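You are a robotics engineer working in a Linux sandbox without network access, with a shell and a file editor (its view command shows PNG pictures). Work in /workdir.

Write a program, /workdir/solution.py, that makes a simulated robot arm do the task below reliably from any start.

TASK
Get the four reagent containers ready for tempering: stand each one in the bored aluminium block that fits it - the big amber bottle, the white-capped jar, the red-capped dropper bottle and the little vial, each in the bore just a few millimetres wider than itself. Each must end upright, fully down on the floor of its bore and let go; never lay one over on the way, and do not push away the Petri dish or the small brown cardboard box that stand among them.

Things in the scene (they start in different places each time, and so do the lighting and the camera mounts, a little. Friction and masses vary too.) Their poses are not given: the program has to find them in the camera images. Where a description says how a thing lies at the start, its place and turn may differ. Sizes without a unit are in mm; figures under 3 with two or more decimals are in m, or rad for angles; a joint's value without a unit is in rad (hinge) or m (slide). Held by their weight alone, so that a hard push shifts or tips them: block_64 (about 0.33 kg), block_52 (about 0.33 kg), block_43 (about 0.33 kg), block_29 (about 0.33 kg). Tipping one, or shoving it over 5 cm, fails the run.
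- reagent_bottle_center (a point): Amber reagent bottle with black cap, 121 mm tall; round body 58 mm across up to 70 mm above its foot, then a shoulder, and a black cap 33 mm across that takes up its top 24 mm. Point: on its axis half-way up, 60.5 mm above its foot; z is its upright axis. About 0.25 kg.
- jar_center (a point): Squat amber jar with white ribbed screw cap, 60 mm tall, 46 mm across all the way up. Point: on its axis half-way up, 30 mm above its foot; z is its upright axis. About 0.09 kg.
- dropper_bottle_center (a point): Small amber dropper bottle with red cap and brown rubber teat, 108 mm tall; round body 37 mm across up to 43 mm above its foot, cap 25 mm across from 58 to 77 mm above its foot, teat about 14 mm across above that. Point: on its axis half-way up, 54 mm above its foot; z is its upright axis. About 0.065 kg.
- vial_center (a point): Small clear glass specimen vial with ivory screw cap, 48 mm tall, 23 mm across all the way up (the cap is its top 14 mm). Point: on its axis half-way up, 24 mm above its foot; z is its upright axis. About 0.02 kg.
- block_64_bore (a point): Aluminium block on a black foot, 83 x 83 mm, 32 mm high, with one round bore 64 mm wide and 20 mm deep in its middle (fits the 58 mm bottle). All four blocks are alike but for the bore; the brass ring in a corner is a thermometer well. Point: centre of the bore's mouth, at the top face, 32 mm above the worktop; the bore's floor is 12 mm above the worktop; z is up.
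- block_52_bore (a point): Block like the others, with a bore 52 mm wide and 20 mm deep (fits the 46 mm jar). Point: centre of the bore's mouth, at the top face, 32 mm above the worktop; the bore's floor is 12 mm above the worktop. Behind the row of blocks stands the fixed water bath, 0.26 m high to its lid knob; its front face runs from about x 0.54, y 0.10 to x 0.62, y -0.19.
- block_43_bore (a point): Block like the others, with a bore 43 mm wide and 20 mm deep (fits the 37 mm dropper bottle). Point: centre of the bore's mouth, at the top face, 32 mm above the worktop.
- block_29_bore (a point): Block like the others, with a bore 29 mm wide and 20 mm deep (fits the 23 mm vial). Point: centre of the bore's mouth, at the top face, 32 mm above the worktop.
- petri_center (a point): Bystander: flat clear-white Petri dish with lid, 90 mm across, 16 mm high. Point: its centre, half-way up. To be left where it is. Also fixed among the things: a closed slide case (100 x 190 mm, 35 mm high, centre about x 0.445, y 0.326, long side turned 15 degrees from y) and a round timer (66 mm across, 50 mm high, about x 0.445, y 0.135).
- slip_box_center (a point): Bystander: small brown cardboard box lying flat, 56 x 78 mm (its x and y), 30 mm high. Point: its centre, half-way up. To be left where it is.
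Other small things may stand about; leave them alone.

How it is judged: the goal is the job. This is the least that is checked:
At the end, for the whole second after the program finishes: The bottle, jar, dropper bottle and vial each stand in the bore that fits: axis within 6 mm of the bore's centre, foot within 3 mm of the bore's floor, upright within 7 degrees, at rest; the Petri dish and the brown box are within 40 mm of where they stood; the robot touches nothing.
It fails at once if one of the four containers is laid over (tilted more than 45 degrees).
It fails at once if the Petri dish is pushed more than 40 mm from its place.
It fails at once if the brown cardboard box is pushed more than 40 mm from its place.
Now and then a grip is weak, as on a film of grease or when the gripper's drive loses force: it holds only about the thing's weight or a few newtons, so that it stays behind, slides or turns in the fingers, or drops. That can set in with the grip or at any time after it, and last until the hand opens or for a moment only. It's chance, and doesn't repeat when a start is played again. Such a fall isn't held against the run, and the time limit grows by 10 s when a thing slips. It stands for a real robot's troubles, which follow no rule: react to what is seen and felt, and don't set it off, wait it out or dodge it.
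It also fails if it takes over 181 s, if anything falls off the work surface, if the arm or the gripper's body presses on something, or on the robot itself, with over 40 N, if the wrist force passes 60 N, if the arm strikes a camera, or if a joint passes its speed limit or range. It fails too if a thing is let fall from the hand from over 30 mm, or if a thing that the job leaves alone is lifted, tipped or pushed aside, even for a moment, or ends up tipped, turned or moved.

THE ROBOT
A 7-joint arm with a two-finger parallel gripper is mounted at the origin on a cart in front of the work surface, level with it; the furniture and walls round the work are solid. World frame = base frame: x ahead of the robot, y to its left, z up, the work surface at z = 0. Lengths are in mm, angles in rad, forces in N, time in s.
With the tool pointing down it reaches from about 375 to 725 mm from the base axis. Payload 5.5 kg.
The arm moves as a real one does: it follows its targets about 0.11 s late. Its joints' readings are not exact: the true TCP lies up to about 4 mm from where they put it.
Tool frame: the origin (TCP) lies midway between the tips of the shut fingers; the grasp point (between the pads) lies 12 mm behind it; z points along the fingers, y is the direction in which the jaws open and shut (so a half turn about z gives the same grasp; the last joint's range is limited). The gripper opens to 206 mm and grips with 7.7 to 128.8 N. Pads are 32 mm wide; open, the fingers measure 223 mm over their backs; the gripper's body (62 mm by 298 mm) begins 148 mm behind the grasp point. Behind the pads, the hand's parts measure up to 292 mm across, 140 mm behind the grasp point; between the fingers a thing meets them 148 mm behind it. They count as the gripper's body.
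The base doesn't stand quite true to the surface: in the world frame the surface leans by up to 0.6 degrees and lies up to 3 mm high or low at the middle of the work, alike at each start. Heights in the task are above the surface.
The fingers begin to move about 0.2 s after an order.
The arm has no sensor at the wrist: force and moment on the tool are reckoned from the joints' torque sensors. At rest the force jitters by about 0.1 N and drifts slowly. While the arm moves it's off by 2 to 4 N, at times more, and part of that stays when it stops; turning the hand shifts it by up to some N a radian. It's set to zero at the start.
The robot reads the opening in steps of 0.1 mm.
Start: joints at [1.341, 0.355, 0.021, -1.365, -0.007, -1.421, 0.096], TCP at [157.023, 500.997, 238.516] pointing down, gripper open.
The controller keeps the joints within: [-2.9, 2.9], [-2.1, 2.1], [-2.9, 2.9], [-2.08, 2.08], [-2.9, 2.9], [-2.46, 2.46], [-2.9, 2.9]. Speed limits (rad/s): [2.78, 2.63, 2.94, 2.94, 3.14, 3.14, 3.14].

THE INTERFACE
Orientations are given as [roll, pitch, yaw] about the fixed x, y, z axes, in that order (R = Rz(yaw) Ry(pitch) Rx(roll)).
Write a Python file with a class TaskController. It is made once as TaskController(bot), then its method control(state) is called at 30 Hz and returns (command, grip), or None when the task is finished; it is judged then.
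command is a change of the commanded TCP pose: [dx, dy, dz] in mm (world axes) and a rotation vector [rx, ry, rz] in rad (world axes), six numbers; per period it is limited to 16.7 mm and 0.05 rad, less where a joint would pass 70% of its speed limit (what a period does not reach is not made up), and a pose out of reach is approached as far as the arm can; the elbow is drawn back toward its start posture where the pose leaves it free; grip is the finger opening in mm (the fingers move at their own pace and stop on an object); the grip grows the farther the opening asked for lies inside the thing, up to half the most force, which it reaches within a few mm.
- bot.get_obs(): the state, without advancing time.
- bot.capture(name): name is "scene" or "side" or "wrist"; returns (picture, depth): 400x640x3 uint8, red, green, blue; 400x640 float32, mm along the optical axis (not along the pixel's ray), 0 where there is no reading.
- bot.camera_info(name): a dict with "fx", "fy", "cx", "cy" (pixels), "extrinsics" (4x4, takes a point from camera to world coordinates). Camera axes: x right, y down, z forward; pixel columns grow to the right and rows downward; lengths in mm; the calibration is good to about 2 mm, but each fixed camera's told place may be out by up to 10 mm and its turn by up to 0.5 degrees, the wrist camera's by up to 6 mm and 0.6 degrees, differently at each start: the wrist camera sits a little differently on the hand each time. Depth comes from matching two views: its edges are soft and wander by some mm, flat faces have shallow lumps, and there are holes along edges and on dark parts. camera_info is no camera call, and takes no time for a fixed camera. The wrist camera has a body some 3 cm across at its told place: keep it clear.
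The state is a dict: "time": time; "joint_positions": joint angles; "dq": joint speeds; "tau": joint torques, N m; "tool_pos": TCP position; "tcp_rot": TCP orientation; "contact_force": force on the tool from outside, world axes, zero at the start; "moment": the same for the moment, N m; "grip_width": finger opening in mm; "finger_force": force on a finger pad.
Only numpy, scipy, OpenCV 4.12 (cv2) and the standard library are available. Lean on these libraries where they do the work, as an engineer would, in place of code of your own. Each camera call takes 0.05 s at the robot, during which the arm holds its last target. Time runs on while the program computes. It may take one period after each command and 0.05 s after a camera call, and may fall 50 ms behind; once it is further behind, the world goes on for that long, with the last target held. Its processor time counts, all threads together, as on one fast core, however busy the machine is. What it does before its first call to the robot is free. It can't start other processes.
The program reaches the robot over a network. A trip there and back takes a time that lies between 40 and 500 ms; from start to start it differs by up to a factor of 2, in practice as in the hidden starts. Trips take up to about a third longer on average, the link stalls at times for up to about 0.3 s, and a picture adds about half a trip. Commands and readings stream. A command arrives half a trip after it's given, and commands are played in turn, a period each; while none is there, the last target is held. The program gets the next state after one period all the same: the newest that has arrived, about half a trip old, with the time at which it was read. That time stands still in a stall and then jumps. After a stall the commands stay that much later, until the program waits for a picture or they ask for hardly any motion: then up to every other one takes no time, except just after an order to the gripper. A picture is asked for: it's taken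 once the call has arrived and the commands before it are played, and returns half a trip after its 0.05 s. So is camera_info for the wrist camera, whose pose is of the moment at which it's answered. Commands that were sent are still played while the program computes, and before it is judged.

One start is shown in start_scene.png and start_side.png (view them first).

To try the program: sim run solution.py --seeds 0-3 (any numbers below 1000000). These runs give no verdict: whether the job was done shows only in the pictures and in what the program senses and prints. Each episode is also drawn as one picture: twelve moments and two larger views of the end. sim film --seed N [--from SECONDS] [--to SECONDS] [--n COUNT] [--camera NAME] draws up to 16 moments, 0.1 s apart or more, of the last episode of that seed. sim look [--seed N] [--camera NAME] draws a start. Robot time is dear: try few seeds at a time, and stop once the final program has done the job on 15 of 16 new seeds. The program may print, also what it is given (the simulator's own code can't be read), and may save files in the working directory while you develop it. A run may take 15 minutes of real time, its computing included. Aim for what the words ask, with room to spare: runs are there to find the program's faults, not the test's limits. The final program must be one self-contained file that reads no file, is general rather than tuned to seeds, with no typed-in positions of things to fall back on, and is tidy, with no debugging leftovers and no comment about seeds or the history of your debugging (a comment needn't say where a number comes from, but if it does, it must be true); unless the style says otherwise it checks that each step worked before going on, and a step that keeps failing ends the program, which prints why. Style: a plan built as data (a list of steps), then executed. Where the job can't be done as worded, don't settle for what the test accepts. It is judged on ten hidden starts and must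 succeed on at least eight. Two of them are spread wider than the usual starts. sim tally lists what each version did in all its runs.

View /workdir/start_scene.png

View /workdir/start_side.png

```bash
cd /workdir; ls -la; sim --help; sim run --help; sim look --help; sim film --help; nproc; python3 -V
```

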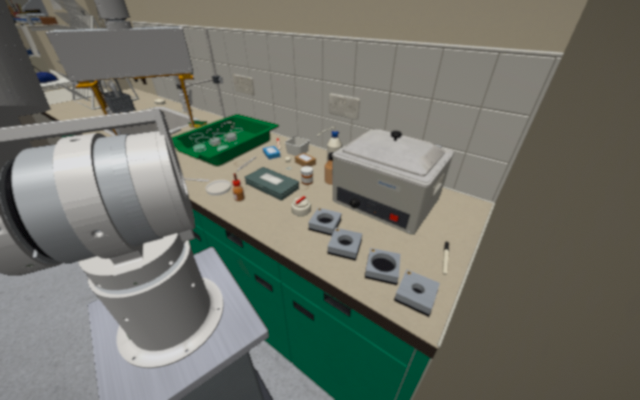

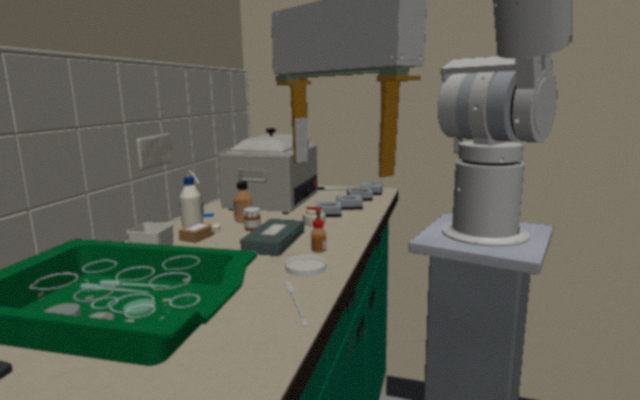

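```text
total 648
drwxr-xr-x  3 agent agent   4096 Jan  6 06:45 .
drwxr-xr-x 23 root  root    4096 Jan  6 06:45 ..
drwxr-xr-x  2 agent agent   4096 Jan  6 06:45 pics
-rw-r--r--  1 agent agent 276395 Jan  1  1970 start_scene.png
-rw-r--r--  1 agent agent 371338 Jan  1  1970 start_side.png
usage: sim [-h] {run,look,film,tally} ...

positional arguments:
  {run,look,film,tally}

options:
  -h, --help            show this help message and exit
usage: sim run [-h] [--seeds SEEDS] [--film] program

positional arguments:
  program

options:
  -h, --help     show this help message and exit
  --seeds SEEDS
  --film
usage: sim look [-h] [--seed SEED] [--camera CAMERA]

options:
  -h, --help       show this help message and exit
  --seed SEED
  --camera CAMERA
usage: sim film [-h] [--seed SEED] [--from START] [--to STOP] [--n N]
                [--camera CAMERA]

options:
  -h, --help       show this help message and exit
  --seed SEED
  --from START
  --to STOP
  --n N
  --camera CAMERA
4
Python 3.13.15
```

```bash
cd /workdir; for s in 1 2 3; do sim look --seed $s; done; sim look --seed 1 --camera wrist; ls pics; sim tally
```

```text
picture: /workdir/pics/look_1.png
picture: /workdir/pics/look_2.png
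picture: /workdir/pics/look_3.png
picture: /workdir/pics/look_4.png
look_1.png
look_2.png
look_3.png
look_4.png
no runs yet
```

View /workdir/pics/look_1.png

View /workdir/pics/look_2.png

View /workdir/pics/look_3.png

View /workdir/pics/look_4.png

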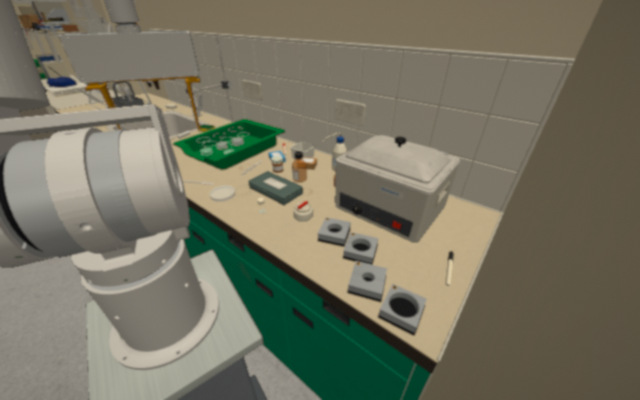

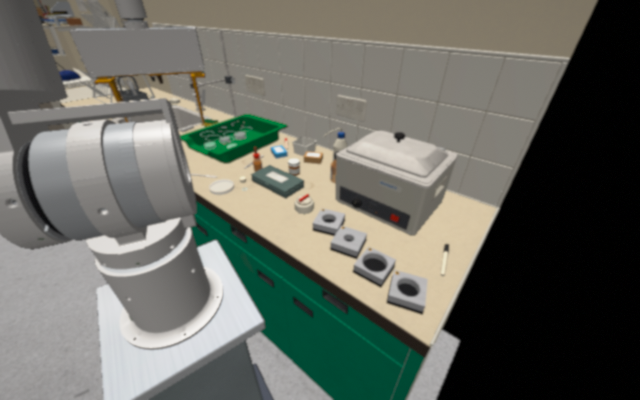

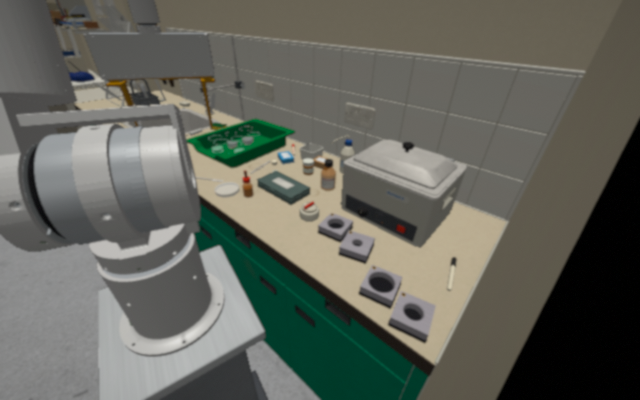

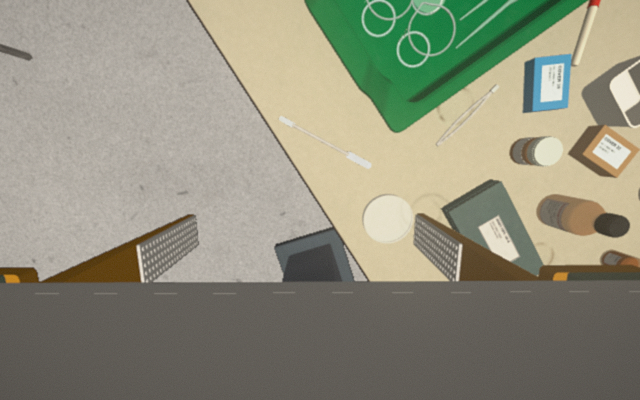

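```bash
cd /workdir; mkdir -p dev data; cat > dev/p0.py <<'E'
import numpy as np, pickle
class TaskController:
    def __init__(s,bot):
        s.bot=bot; s.n=0
    def control(s,st):
        np.set_printoptions(precision=3,suppress=True)
        if s.n==0:
            print(st); out={'st':st}
            for c in ['scene','side','wrist']:
                im,d=s.bot.capture(c); t=s.bot.get_obs()['time']; i=s.bot.camera_info(c); print(c,i,t,s.bot.get_obs()['time']); out[c]=(im,d,i)
            pickle.dump(out,open('/workdir/data/p0.pkl','wb'))
        s.n+=1
        print(st['time'])
        if s.n>5: return None
        return np.zeros(6),206
E
sim run dev/p0.py --seeds 1
```

```text
seed 1: ran (2.29 s)
  peaks (forces smoothed over 0.04 s; joint_speed as a share of its limit): {'wrist_N': 0.06, 'joint_speed': 0.0}
  printed:
    {'time': 0.0, 'joint_positions': array([ 1.341,  0.355,  0.021, -1.366, -0.007, -1.421,  0.095]), 'dq': array([-0.001, -0.   ,  0.001,  0.001,  0.   , -0.   ,  0.   ]), 'tau': array([  0.165, -64.57 ,  -3.623,  28.845,  -2.141,   0.006,   0.021]), 'tool_pos': array([156.875, 500.617, 238.096]), 'tcp_rot': array([-3.142,  0.001,  1.267]), 'contact_force': array([0., 0., 0.]), 'moment': array([ 0.002, -0.006,  0.002]), 'finger_force': 0.0, 'grip_width': 205.547}
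    scene {'fx': 275.7759736261107, 'fy': 275.7759736261107, 'cx': 319.88791853008445, 'cy': 199.34871069208236, 'extrinsics': array([[   0.809,   -0.33 ,    0.487,   65.447],
           [  -0.588,   -0.448,    0.673, -493.338],
           [  -0.004,   -0.831,   -0.556,  554.283],
           [   0.   ,    0.   ,    0.   ,    1.   ]])} 0.1667 0.1667
    side {'fx': 443.58457335158425, 'fy': 443.58457335158425, 'cx': 312.02146364056114, 'cy': 197.0430360809603, 'extrinsics': array([[  -0.856,   -0.116,    0.503, -216.764],
           [  -0.516,    0.213,   -0.83 , 1182.551],
           [  -0.011,   -0.97 ,   -0.242,  380.848],
           [   0.   ,    0.   ,    0.   ,    1.   ]])} 0.3917 0.3917
    wrist {'fx': 277.5961019921886, 'fy': 277.5961019921886, 'cx': 319.6493656759261, 'cy': 203.62885185817058, 'extrinsics': array([[  0.954,  -0.293,  -0.059, 188.274],
           [ -0.299,  -0.935,  -0.189, 567.157],
           [ -0.   ,   0.198,  -0.98 , 494.725],
           [  0.   ,   0.   ,   0.   ,   1.   ]])} 0.6 0.7167
    0.0
    0.75
    0.775
    0.8167
    0.8417
    0.8833
seed 1 drawn, picture: /workdir/pics/film_1_1.png
1 run
```

```bash
cd /workdir; cat > dev/v.py <<'E'
import numpy as np, pickle, cv2
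from scipy.spatial.transform import Rotation as R
np.set_printoptions(precision=3,suppress=True)
def cloud(d,i):
    v,u=np.mgrid[:400,:640]
    P=np.stack([(u-i['cx'])/i['fx']*d,(v-i['cy'])/i['fy']*d,d],-1)
    E=np.array(i['extrinsics']); return P@E[:3,:3].T+E[:3,3]
def hm(d,i,lo=-10,hi=130):
    z=cloud(d,i)[...,2]; c=cv2.applyColorMap(np.clip((z-lo)/(hi-lo)*255,0,255).astype(np.uint8),cv2.COLORMAP_TURBO); c[d==0]=0; return c
E
cat > dev/a0.py <<'E'
from v import *
o=pickle.load(open('data/p0.pkl','rb'))
st=o['st'];T=np.eye(4);T[:3,:3]=R.from_euler('xyz',st['tcp_rot']).as_matrix();T[:3,3]=st['tool_pos']
print(np.linalg.inv(T)@o['wrist'][2]['extrinsics'])
cv2.imwrite('pics/a.png',np.vstack([np.hstack([o[c][0][...,::-1],hm(*o[c][1:])]) for c in ['scene','side','wrist']]))
E
python3 dev/a0.py; python3 -c "import matplotlib"
```

View /workdir/pics/a.png

View /workdir/pics/film_1_1.png

```text
[[   0.      -0.98    -0.197   72.642]
 [   1.       0.      -0.      10.045]
 [   0.      -0.197    0.98  -256.699]
 [   0.       0.       0.       1.   ]]
Traceback (most recent call last):
  File "<string>", line 1, in <module>
    import matplotlib
ModuleNotFoundError: No module named 'matplotlib'
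```

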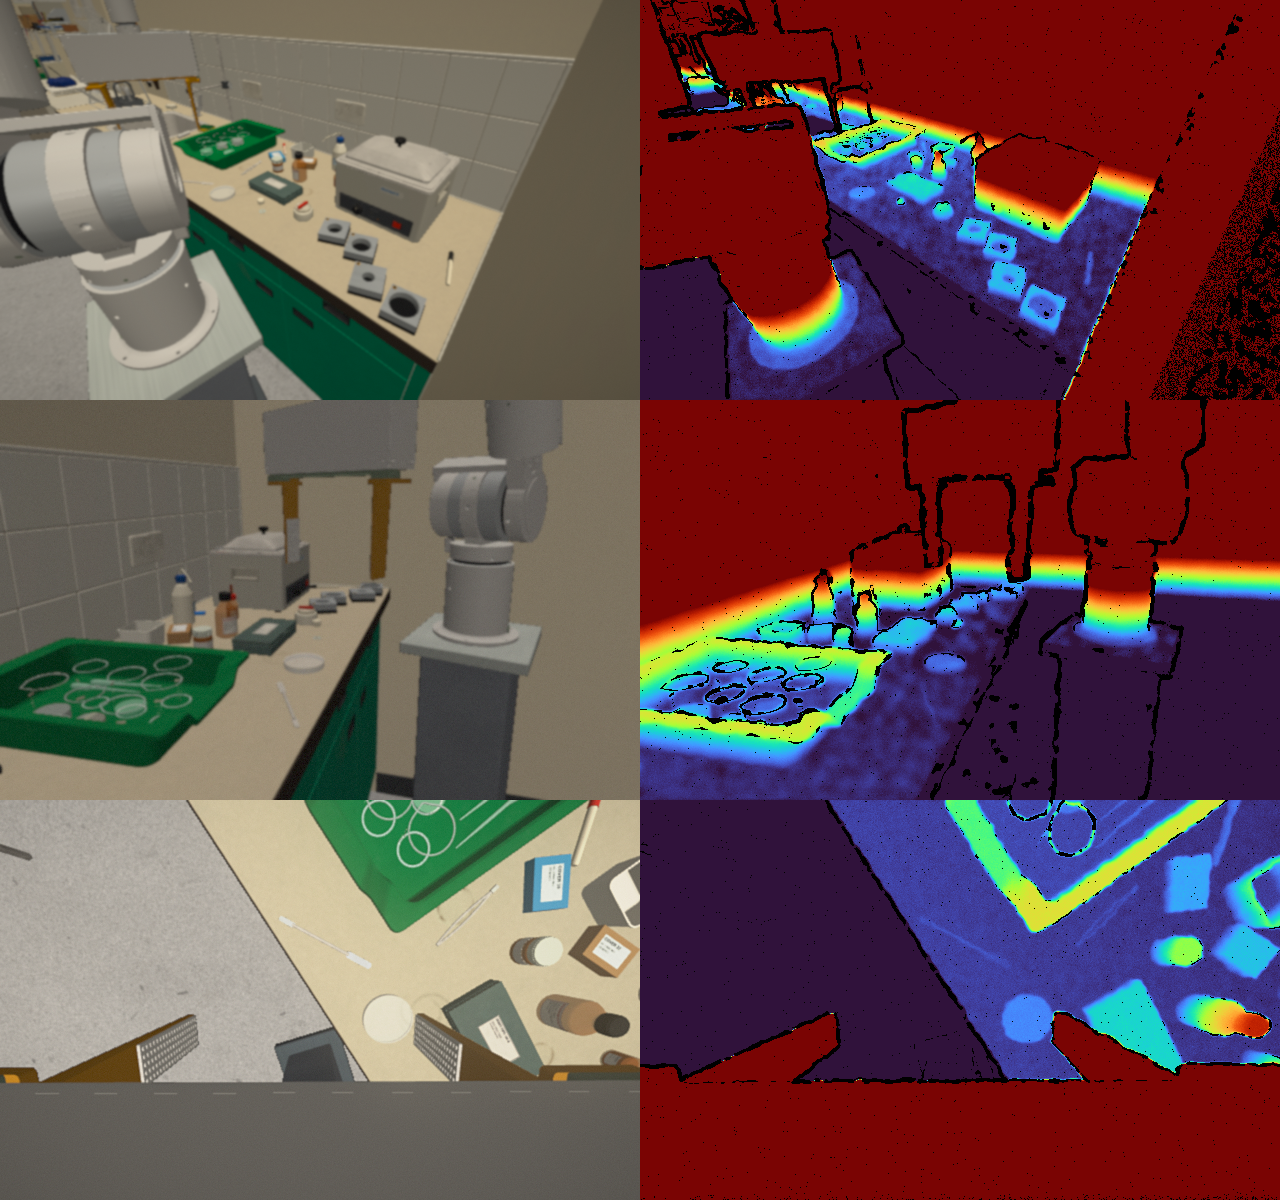

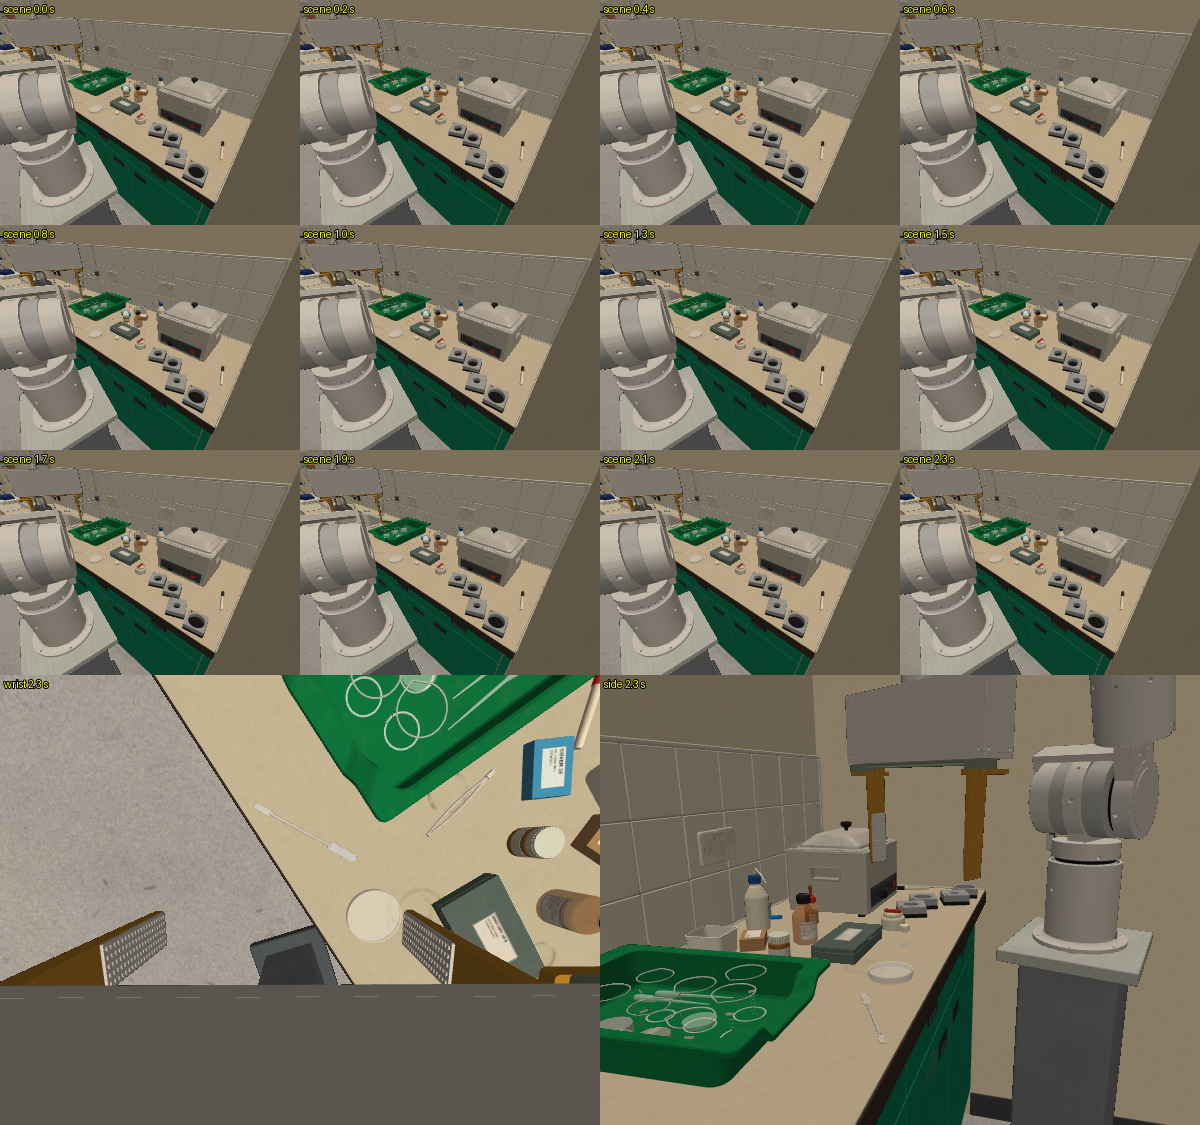

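```bash
cd /workdir; cat >> dev/v.py <<'E'
def top(views,zmax=600,lo=-10,hi=300,x0=-100,x1=1000,y0=-700,y1=800,res=2.5):
    W=int((y1-y0)/res);H=int((x1-x0)/res)
    Z=np.full((H,W),-1e3);C=np.zeros((H,W,3),np.uint8)
    P=np.vstack([cloud(d,i)[d>0] for im,d,i in views]);c=np.vstack([im[d>0] for im,d,i in views])
    k=(P[:,2]<zmax)&(P[:,2]>-30);P=P[k];c=c[k];o=np.argsort(P[:,2]);P=P[o];c=c[o]
    r=((x1-P[:,0])/res).astype(int);q=((y1-P[:,1])/res).astype(int);k=(r>=0)&(r<H)&(q>=0)&(q<W)
    Z[r[k],q[k]]=P[k,2];C[r[k],q[k]]=c[k][:,::-1]
    h=cv2.applyColorMap(np.clip((Z-lo)/(hi-lo)*255,0,255).astype(np.uint8),cv2.COLORMAP_TURBO);h[Z<-500]=0
    out=[]
    for a in (C,h):
        a=cv2.resize(a,None,fx=2,fy=2,interpolation=cv2.INTER_NEAREST)
        for x in range(x0,x1,100):
            r=int((x1-x)/res*2);cv2.line(a,(0,r),(2*W,r),(90,90,90));cv2.putText(a,str(x),(0,r),0,.4,(255,255,255))
        for y in range(y0,y1,100):
            q=int((y1-y)/res*2);cv2.line(a,(q,0),(q,2*H),(90,90,90));cv2.putText(a,str(y),(q,12),0,.4,(255,255,255))
        out.append(a)
    return np.vstack(out)
E
cat > dev/a1.py <<'E'
from v import *
o=pickle.load(open('data/p0.pkl','rb'))
cv2.imwrite('pics/a.png',top([o[c] for c in ['scene','side','wrist']],zmax=900,hi=400))
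E
python3 dev/a1.py
```

View /workdir/pics/a.png

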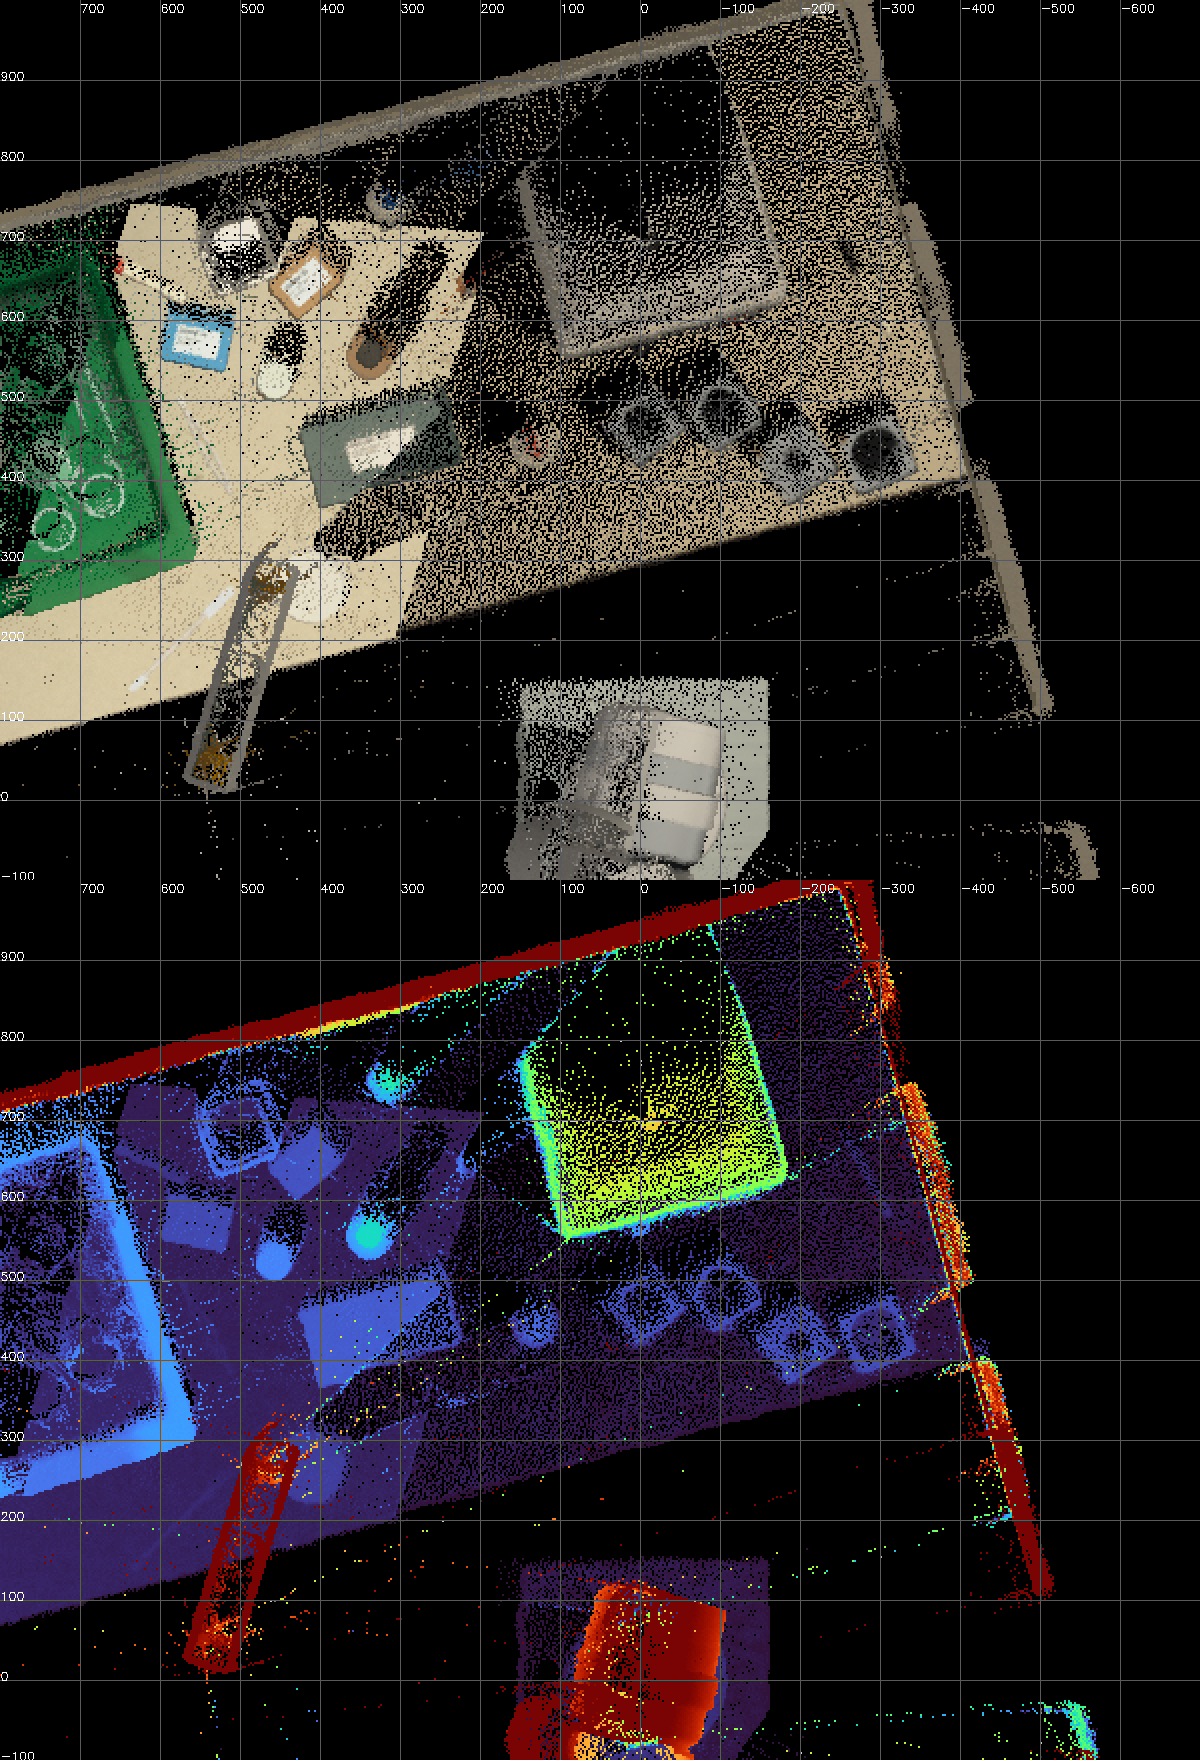

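```bash
cd /workdir; cat > dev/p1.py <<'E'
import numpy as np, pickle
from scipy.spatial.transform import Rotation as R
def down(y): return R.from_euler('xyz',[np.pi,0,np.radians(y)])
class TaskController:
    def __init__(s,bot):
        s.bot=bot; s.st=bot.get_obs(); s.p=np.array(s.st['tool_pos']); s.r=R.from_euler('xyz',s.st['tcp_rot']); s.g=206; s.log=[]; s.views=[]; s.gen=s.run()
    def control(s,st):
        s.st=st; s.log.append((st,s.p.copy(),s.r.as_rotvec(),s.g))
        c=next(s.gen,None)
        if c is None:
            pickle.dump((s.log,s.views),open('/workdir/data/p1.pkl','wb')); return None
        return c,s.g
    def move(s,p,r,v=250,w=1.0):
        d=np.array(p)-s.p; a=(r*s.r.inv()).as_rotvec()
        T=max(np.linalg.norm(d)/v*1.5,np.linalg.norm(a)/w*1.5,.4); n=int(T*30)+1
        u=np.linspace(0,1,n+1); u=np.diff(3*u**2-2*u**3)
        for k in u:
            s.p=s.p+d*k; s.r=R.from_rotvec(a*k)*s.r; yield np.r_[d*k,a*k]
    def wait(s,n):
        for _ in range(n): yield np.zeros(6)
    def look(s,n=10):
        yield from s.wait(n)
        im,d=s.bot.capture('wrist'); st=s.bot.get_obs(); i=s.bot.camera_info('wrist'); s.views.append((im,d,i,st,s.bot.get_obs()))
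        print(round(st['time'],2),np.round(st['tool_pos']-s.p,2),np.round(st['joint_positions'],2),np.round(st['contact_force'],1),st['grip_width'])
    def run(s):
        yield from s.look(1)
        s.g=100
        yield from s.move([360,360,300],down(30)); yield from s.look()
        s.g=0
        yield from s.move([480,180,300],down(15)); yield from s.look(20)
        s.g=60
        yield from s.move([420,-120,300],down(15)); yield from s.look()
        yield from s.move([400,-120,170],down(15)); yield from s.look()
        yield from s.move([400,-120,170],down(105)); yield from s.look()
        yield from s.move([400,-120,170],down(-60)); yield from s.look()
        yield from s.move([430,-100,100],down(15)); yield from s.look()
        yield from s.move([430,-100,200],down(15))
        yield from s.move([350,240,200],down(15)); 
        yield from s.move([350,240,110],down(15)); yield from s.look()
        yield from s.move([350,240,200],down(15))
        yield from s.move([540,330,180],down(15)); yield from s.look()
        yield from s.move([520,450,180],down(15)); yield from s.look()
        yield from s.move([520,450,260],down(15)); yield from s.look()
        yield from s.move([620,240,200],down(105)); yield from s.look()
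E
sim run dev/p1.py --seeds 1
cat > dev/a2.py <<'E'
from v import *
log,V=pickle.load(open('data/p1.pkl','rb'))
for n,(a,b) in enumerate([(1,5),(5,9),(9,13)]):
    cv2.imwrite(f'pics/a{n}.png',np.vstack([np.hstack([v[0][...,::-1],hm(v[1],v[2])]) for v in V[a:b]]))
for v in V:
  for st in v[3:]:
    T=np.eye(4);T[:3,:3]=R.from_euler('xyz',st['tcp_rot']).as_matrix();T[:3,3]=st['tool_pos']
    X=np.linalg.inv(T)@v[2]['extrinsics'];print(X[:3,3],R.from_matrix(X[:3,:3]).as_rotvec(degrees=True))
E
python3 dev/a2.py
```

```text
seed 1: ran (33.01 s, 0.07 s of it while the program computed)
  peaks (forces smoothed over 0.04 s; joint_speed as a share of its limit): {'wrist_N': 3.46, 'joint_speed': 0.37}
  printed:
    0.2 [0. 0. 0.] [ 1.34  0.36  0.02 -1.37 -0.01 -1.42  0.1 ] [-0.  -0.  -0.1] 205.547
    2.39 [-0.74  2.09 -1.06] [ 0.96  0.35 -0.12 -1.22  0.04 -1.58  0.32] [-1.9  0.5 -0.2] 100.045
    4.7 [-0.04  0.65  0.09] [ 0.53  0.35 -0.11 -1.21  0.04 -1.58  0.16] [-3.8  0.5 -0.9] 0.428
    7.22 [1.48 2.46 0.34] [-0.    0.2  -0.21 -1.41  0.05 -1.53 -0.47] [-2.9 -0.5  0.3] 60.026999999999994
    8.7 [-0.71 -0.02 -0.07] [-0.01  0.23 -0.2  -1.76  0.05 -1.17 -0.49] [-3.9 -0.3  0.9] 60.026999999999994
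    11.74 [0.23 0.03 0.83] [-0.15  0.18 -0.04 -1.79  0.01 -1.16 -2.02] [ 2.8  1.9 -0.6] 60.026999999999994
    16.74 [0.43 0.48 0.42] [ 0.06  0.25 -0.29 -1.73  0.08 -1.17  0.8 ] [-6.1  3.6  0.5] 60.026999999999994
    19.38 [-2.33 -1.42 -0.25] [-0.09  0.31 -0.04 -1.85  0.01 -0.99 -0.4 ] [-1.6 -0.8  0.5] 60.026999999999994
    23.34 [ 1.16 -0.31  1.57] [ 0.66  0.23  0.06 -1.91 -0.02 -1.    0.47] [-3.4  0.5  0.5] 60.026999999999994
    25.88 [-0.23  0.52 -0.93] [ 0.55  0.6   0.14 -1.13 -0.08 -1.41  0.41] [-2.8  1.3 -0.4] 60.026999999999994
    27.27 [-0.67  2.07  0.57] [ 0.69  0.72  0.21 -0.9  -0.14 -1.53  0.59] [-2.3 -0.2 -0.9] 60.026999999999994
    28.45 [-0.68 -0.89 -0.67] [ 0.69  0.73  0.27 -0.66 -0.19 -1.77  0.6 ] [-1.3 -0.2  0.3] 60.026999999999994
    31.48 [-0.62 -1.46 -0.36] [ 0.28  0.64  0.33 -1.01 -0.19 -1.53 -1.28] [1.3 1.1 0.2] 60.026999999999994
seed 1 drawn, picture: /workdir/pics/film_2_1.png
1 run
[  72.641   10.042 -256.695] [-8.906 -8.922 89.659]
[  72.638   10.044 -256.695] [-8.905 -8.922 89.659]
[  72.228   11.078 -256.728] [-8.946 -8.91  89.731]
[  72.644   10.043 -256.692] [-8.905 -8.922 89.659]
[  72.509   10.176 -257.084] [-8.87  -8.9   89.673]
[  72.647   10.038 -256.693] [-8.904 -8.922 89.659]
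[  72.477   10.623 -256.676] [-8.917 -8.926 89.749]
[  72.633   10.049 -256.694] [-8.906 -8.922 89.66 ]
[  72.926    9.875 -256.628] [-8.886 -8.926 89.625]
[  72.642   10.038 -256.695] [-8.905 -8.922 89.658]
[  73.069   10.137 -256.696] [-8.91  -8.922 89.592]
[  72.645   10.041 -256.695] [-8.905 -8.922 89.659]
[  72.617   10.086 -256.734] [-8.907 -8.918 89.655]
[  72.648   10.041 -256.699] [-8.904 -8.921 89.659]
[  73.02     9.477 -256.744] [-8.86  -8.908 89.629]
[  72.578   10.082 -256.662] [-8.916 -8.926 89.659]
[  72.56     9.769 -256.747] [-8.851 -8.958 89.657]
[  72.641   10.043 -256.694] [-8.906 -8.921 89.659]
[  72.563   10.227 -257.477] [-8.85  -8.887 89.657]
[  72.644   10.046 -256.633] [-8.911 -8.924 89.661]
[  72.84    10.874 -256.822] [-8.928 -8.862 89.739]
[  72.626    9.99  -256.688] [-8.904 -8.925 89.654]
[  72.675    9.968 -256.645] [-8.897 -8.942 89.646]
[  72.641   10.032 -256.693] [-8.905 -8.922 89.659]
[  73.679   10.336 -257.289] [-8.955 -8.799 89.604]
[  72.65    10.042 -256.694] [-8.905 -8.921 89.659]
```

View /workdir/pics/a0.png

View /workdir/pics/a1.png

View /workdir/pics/a2.png

View /workdir/pics/film_2_1.png

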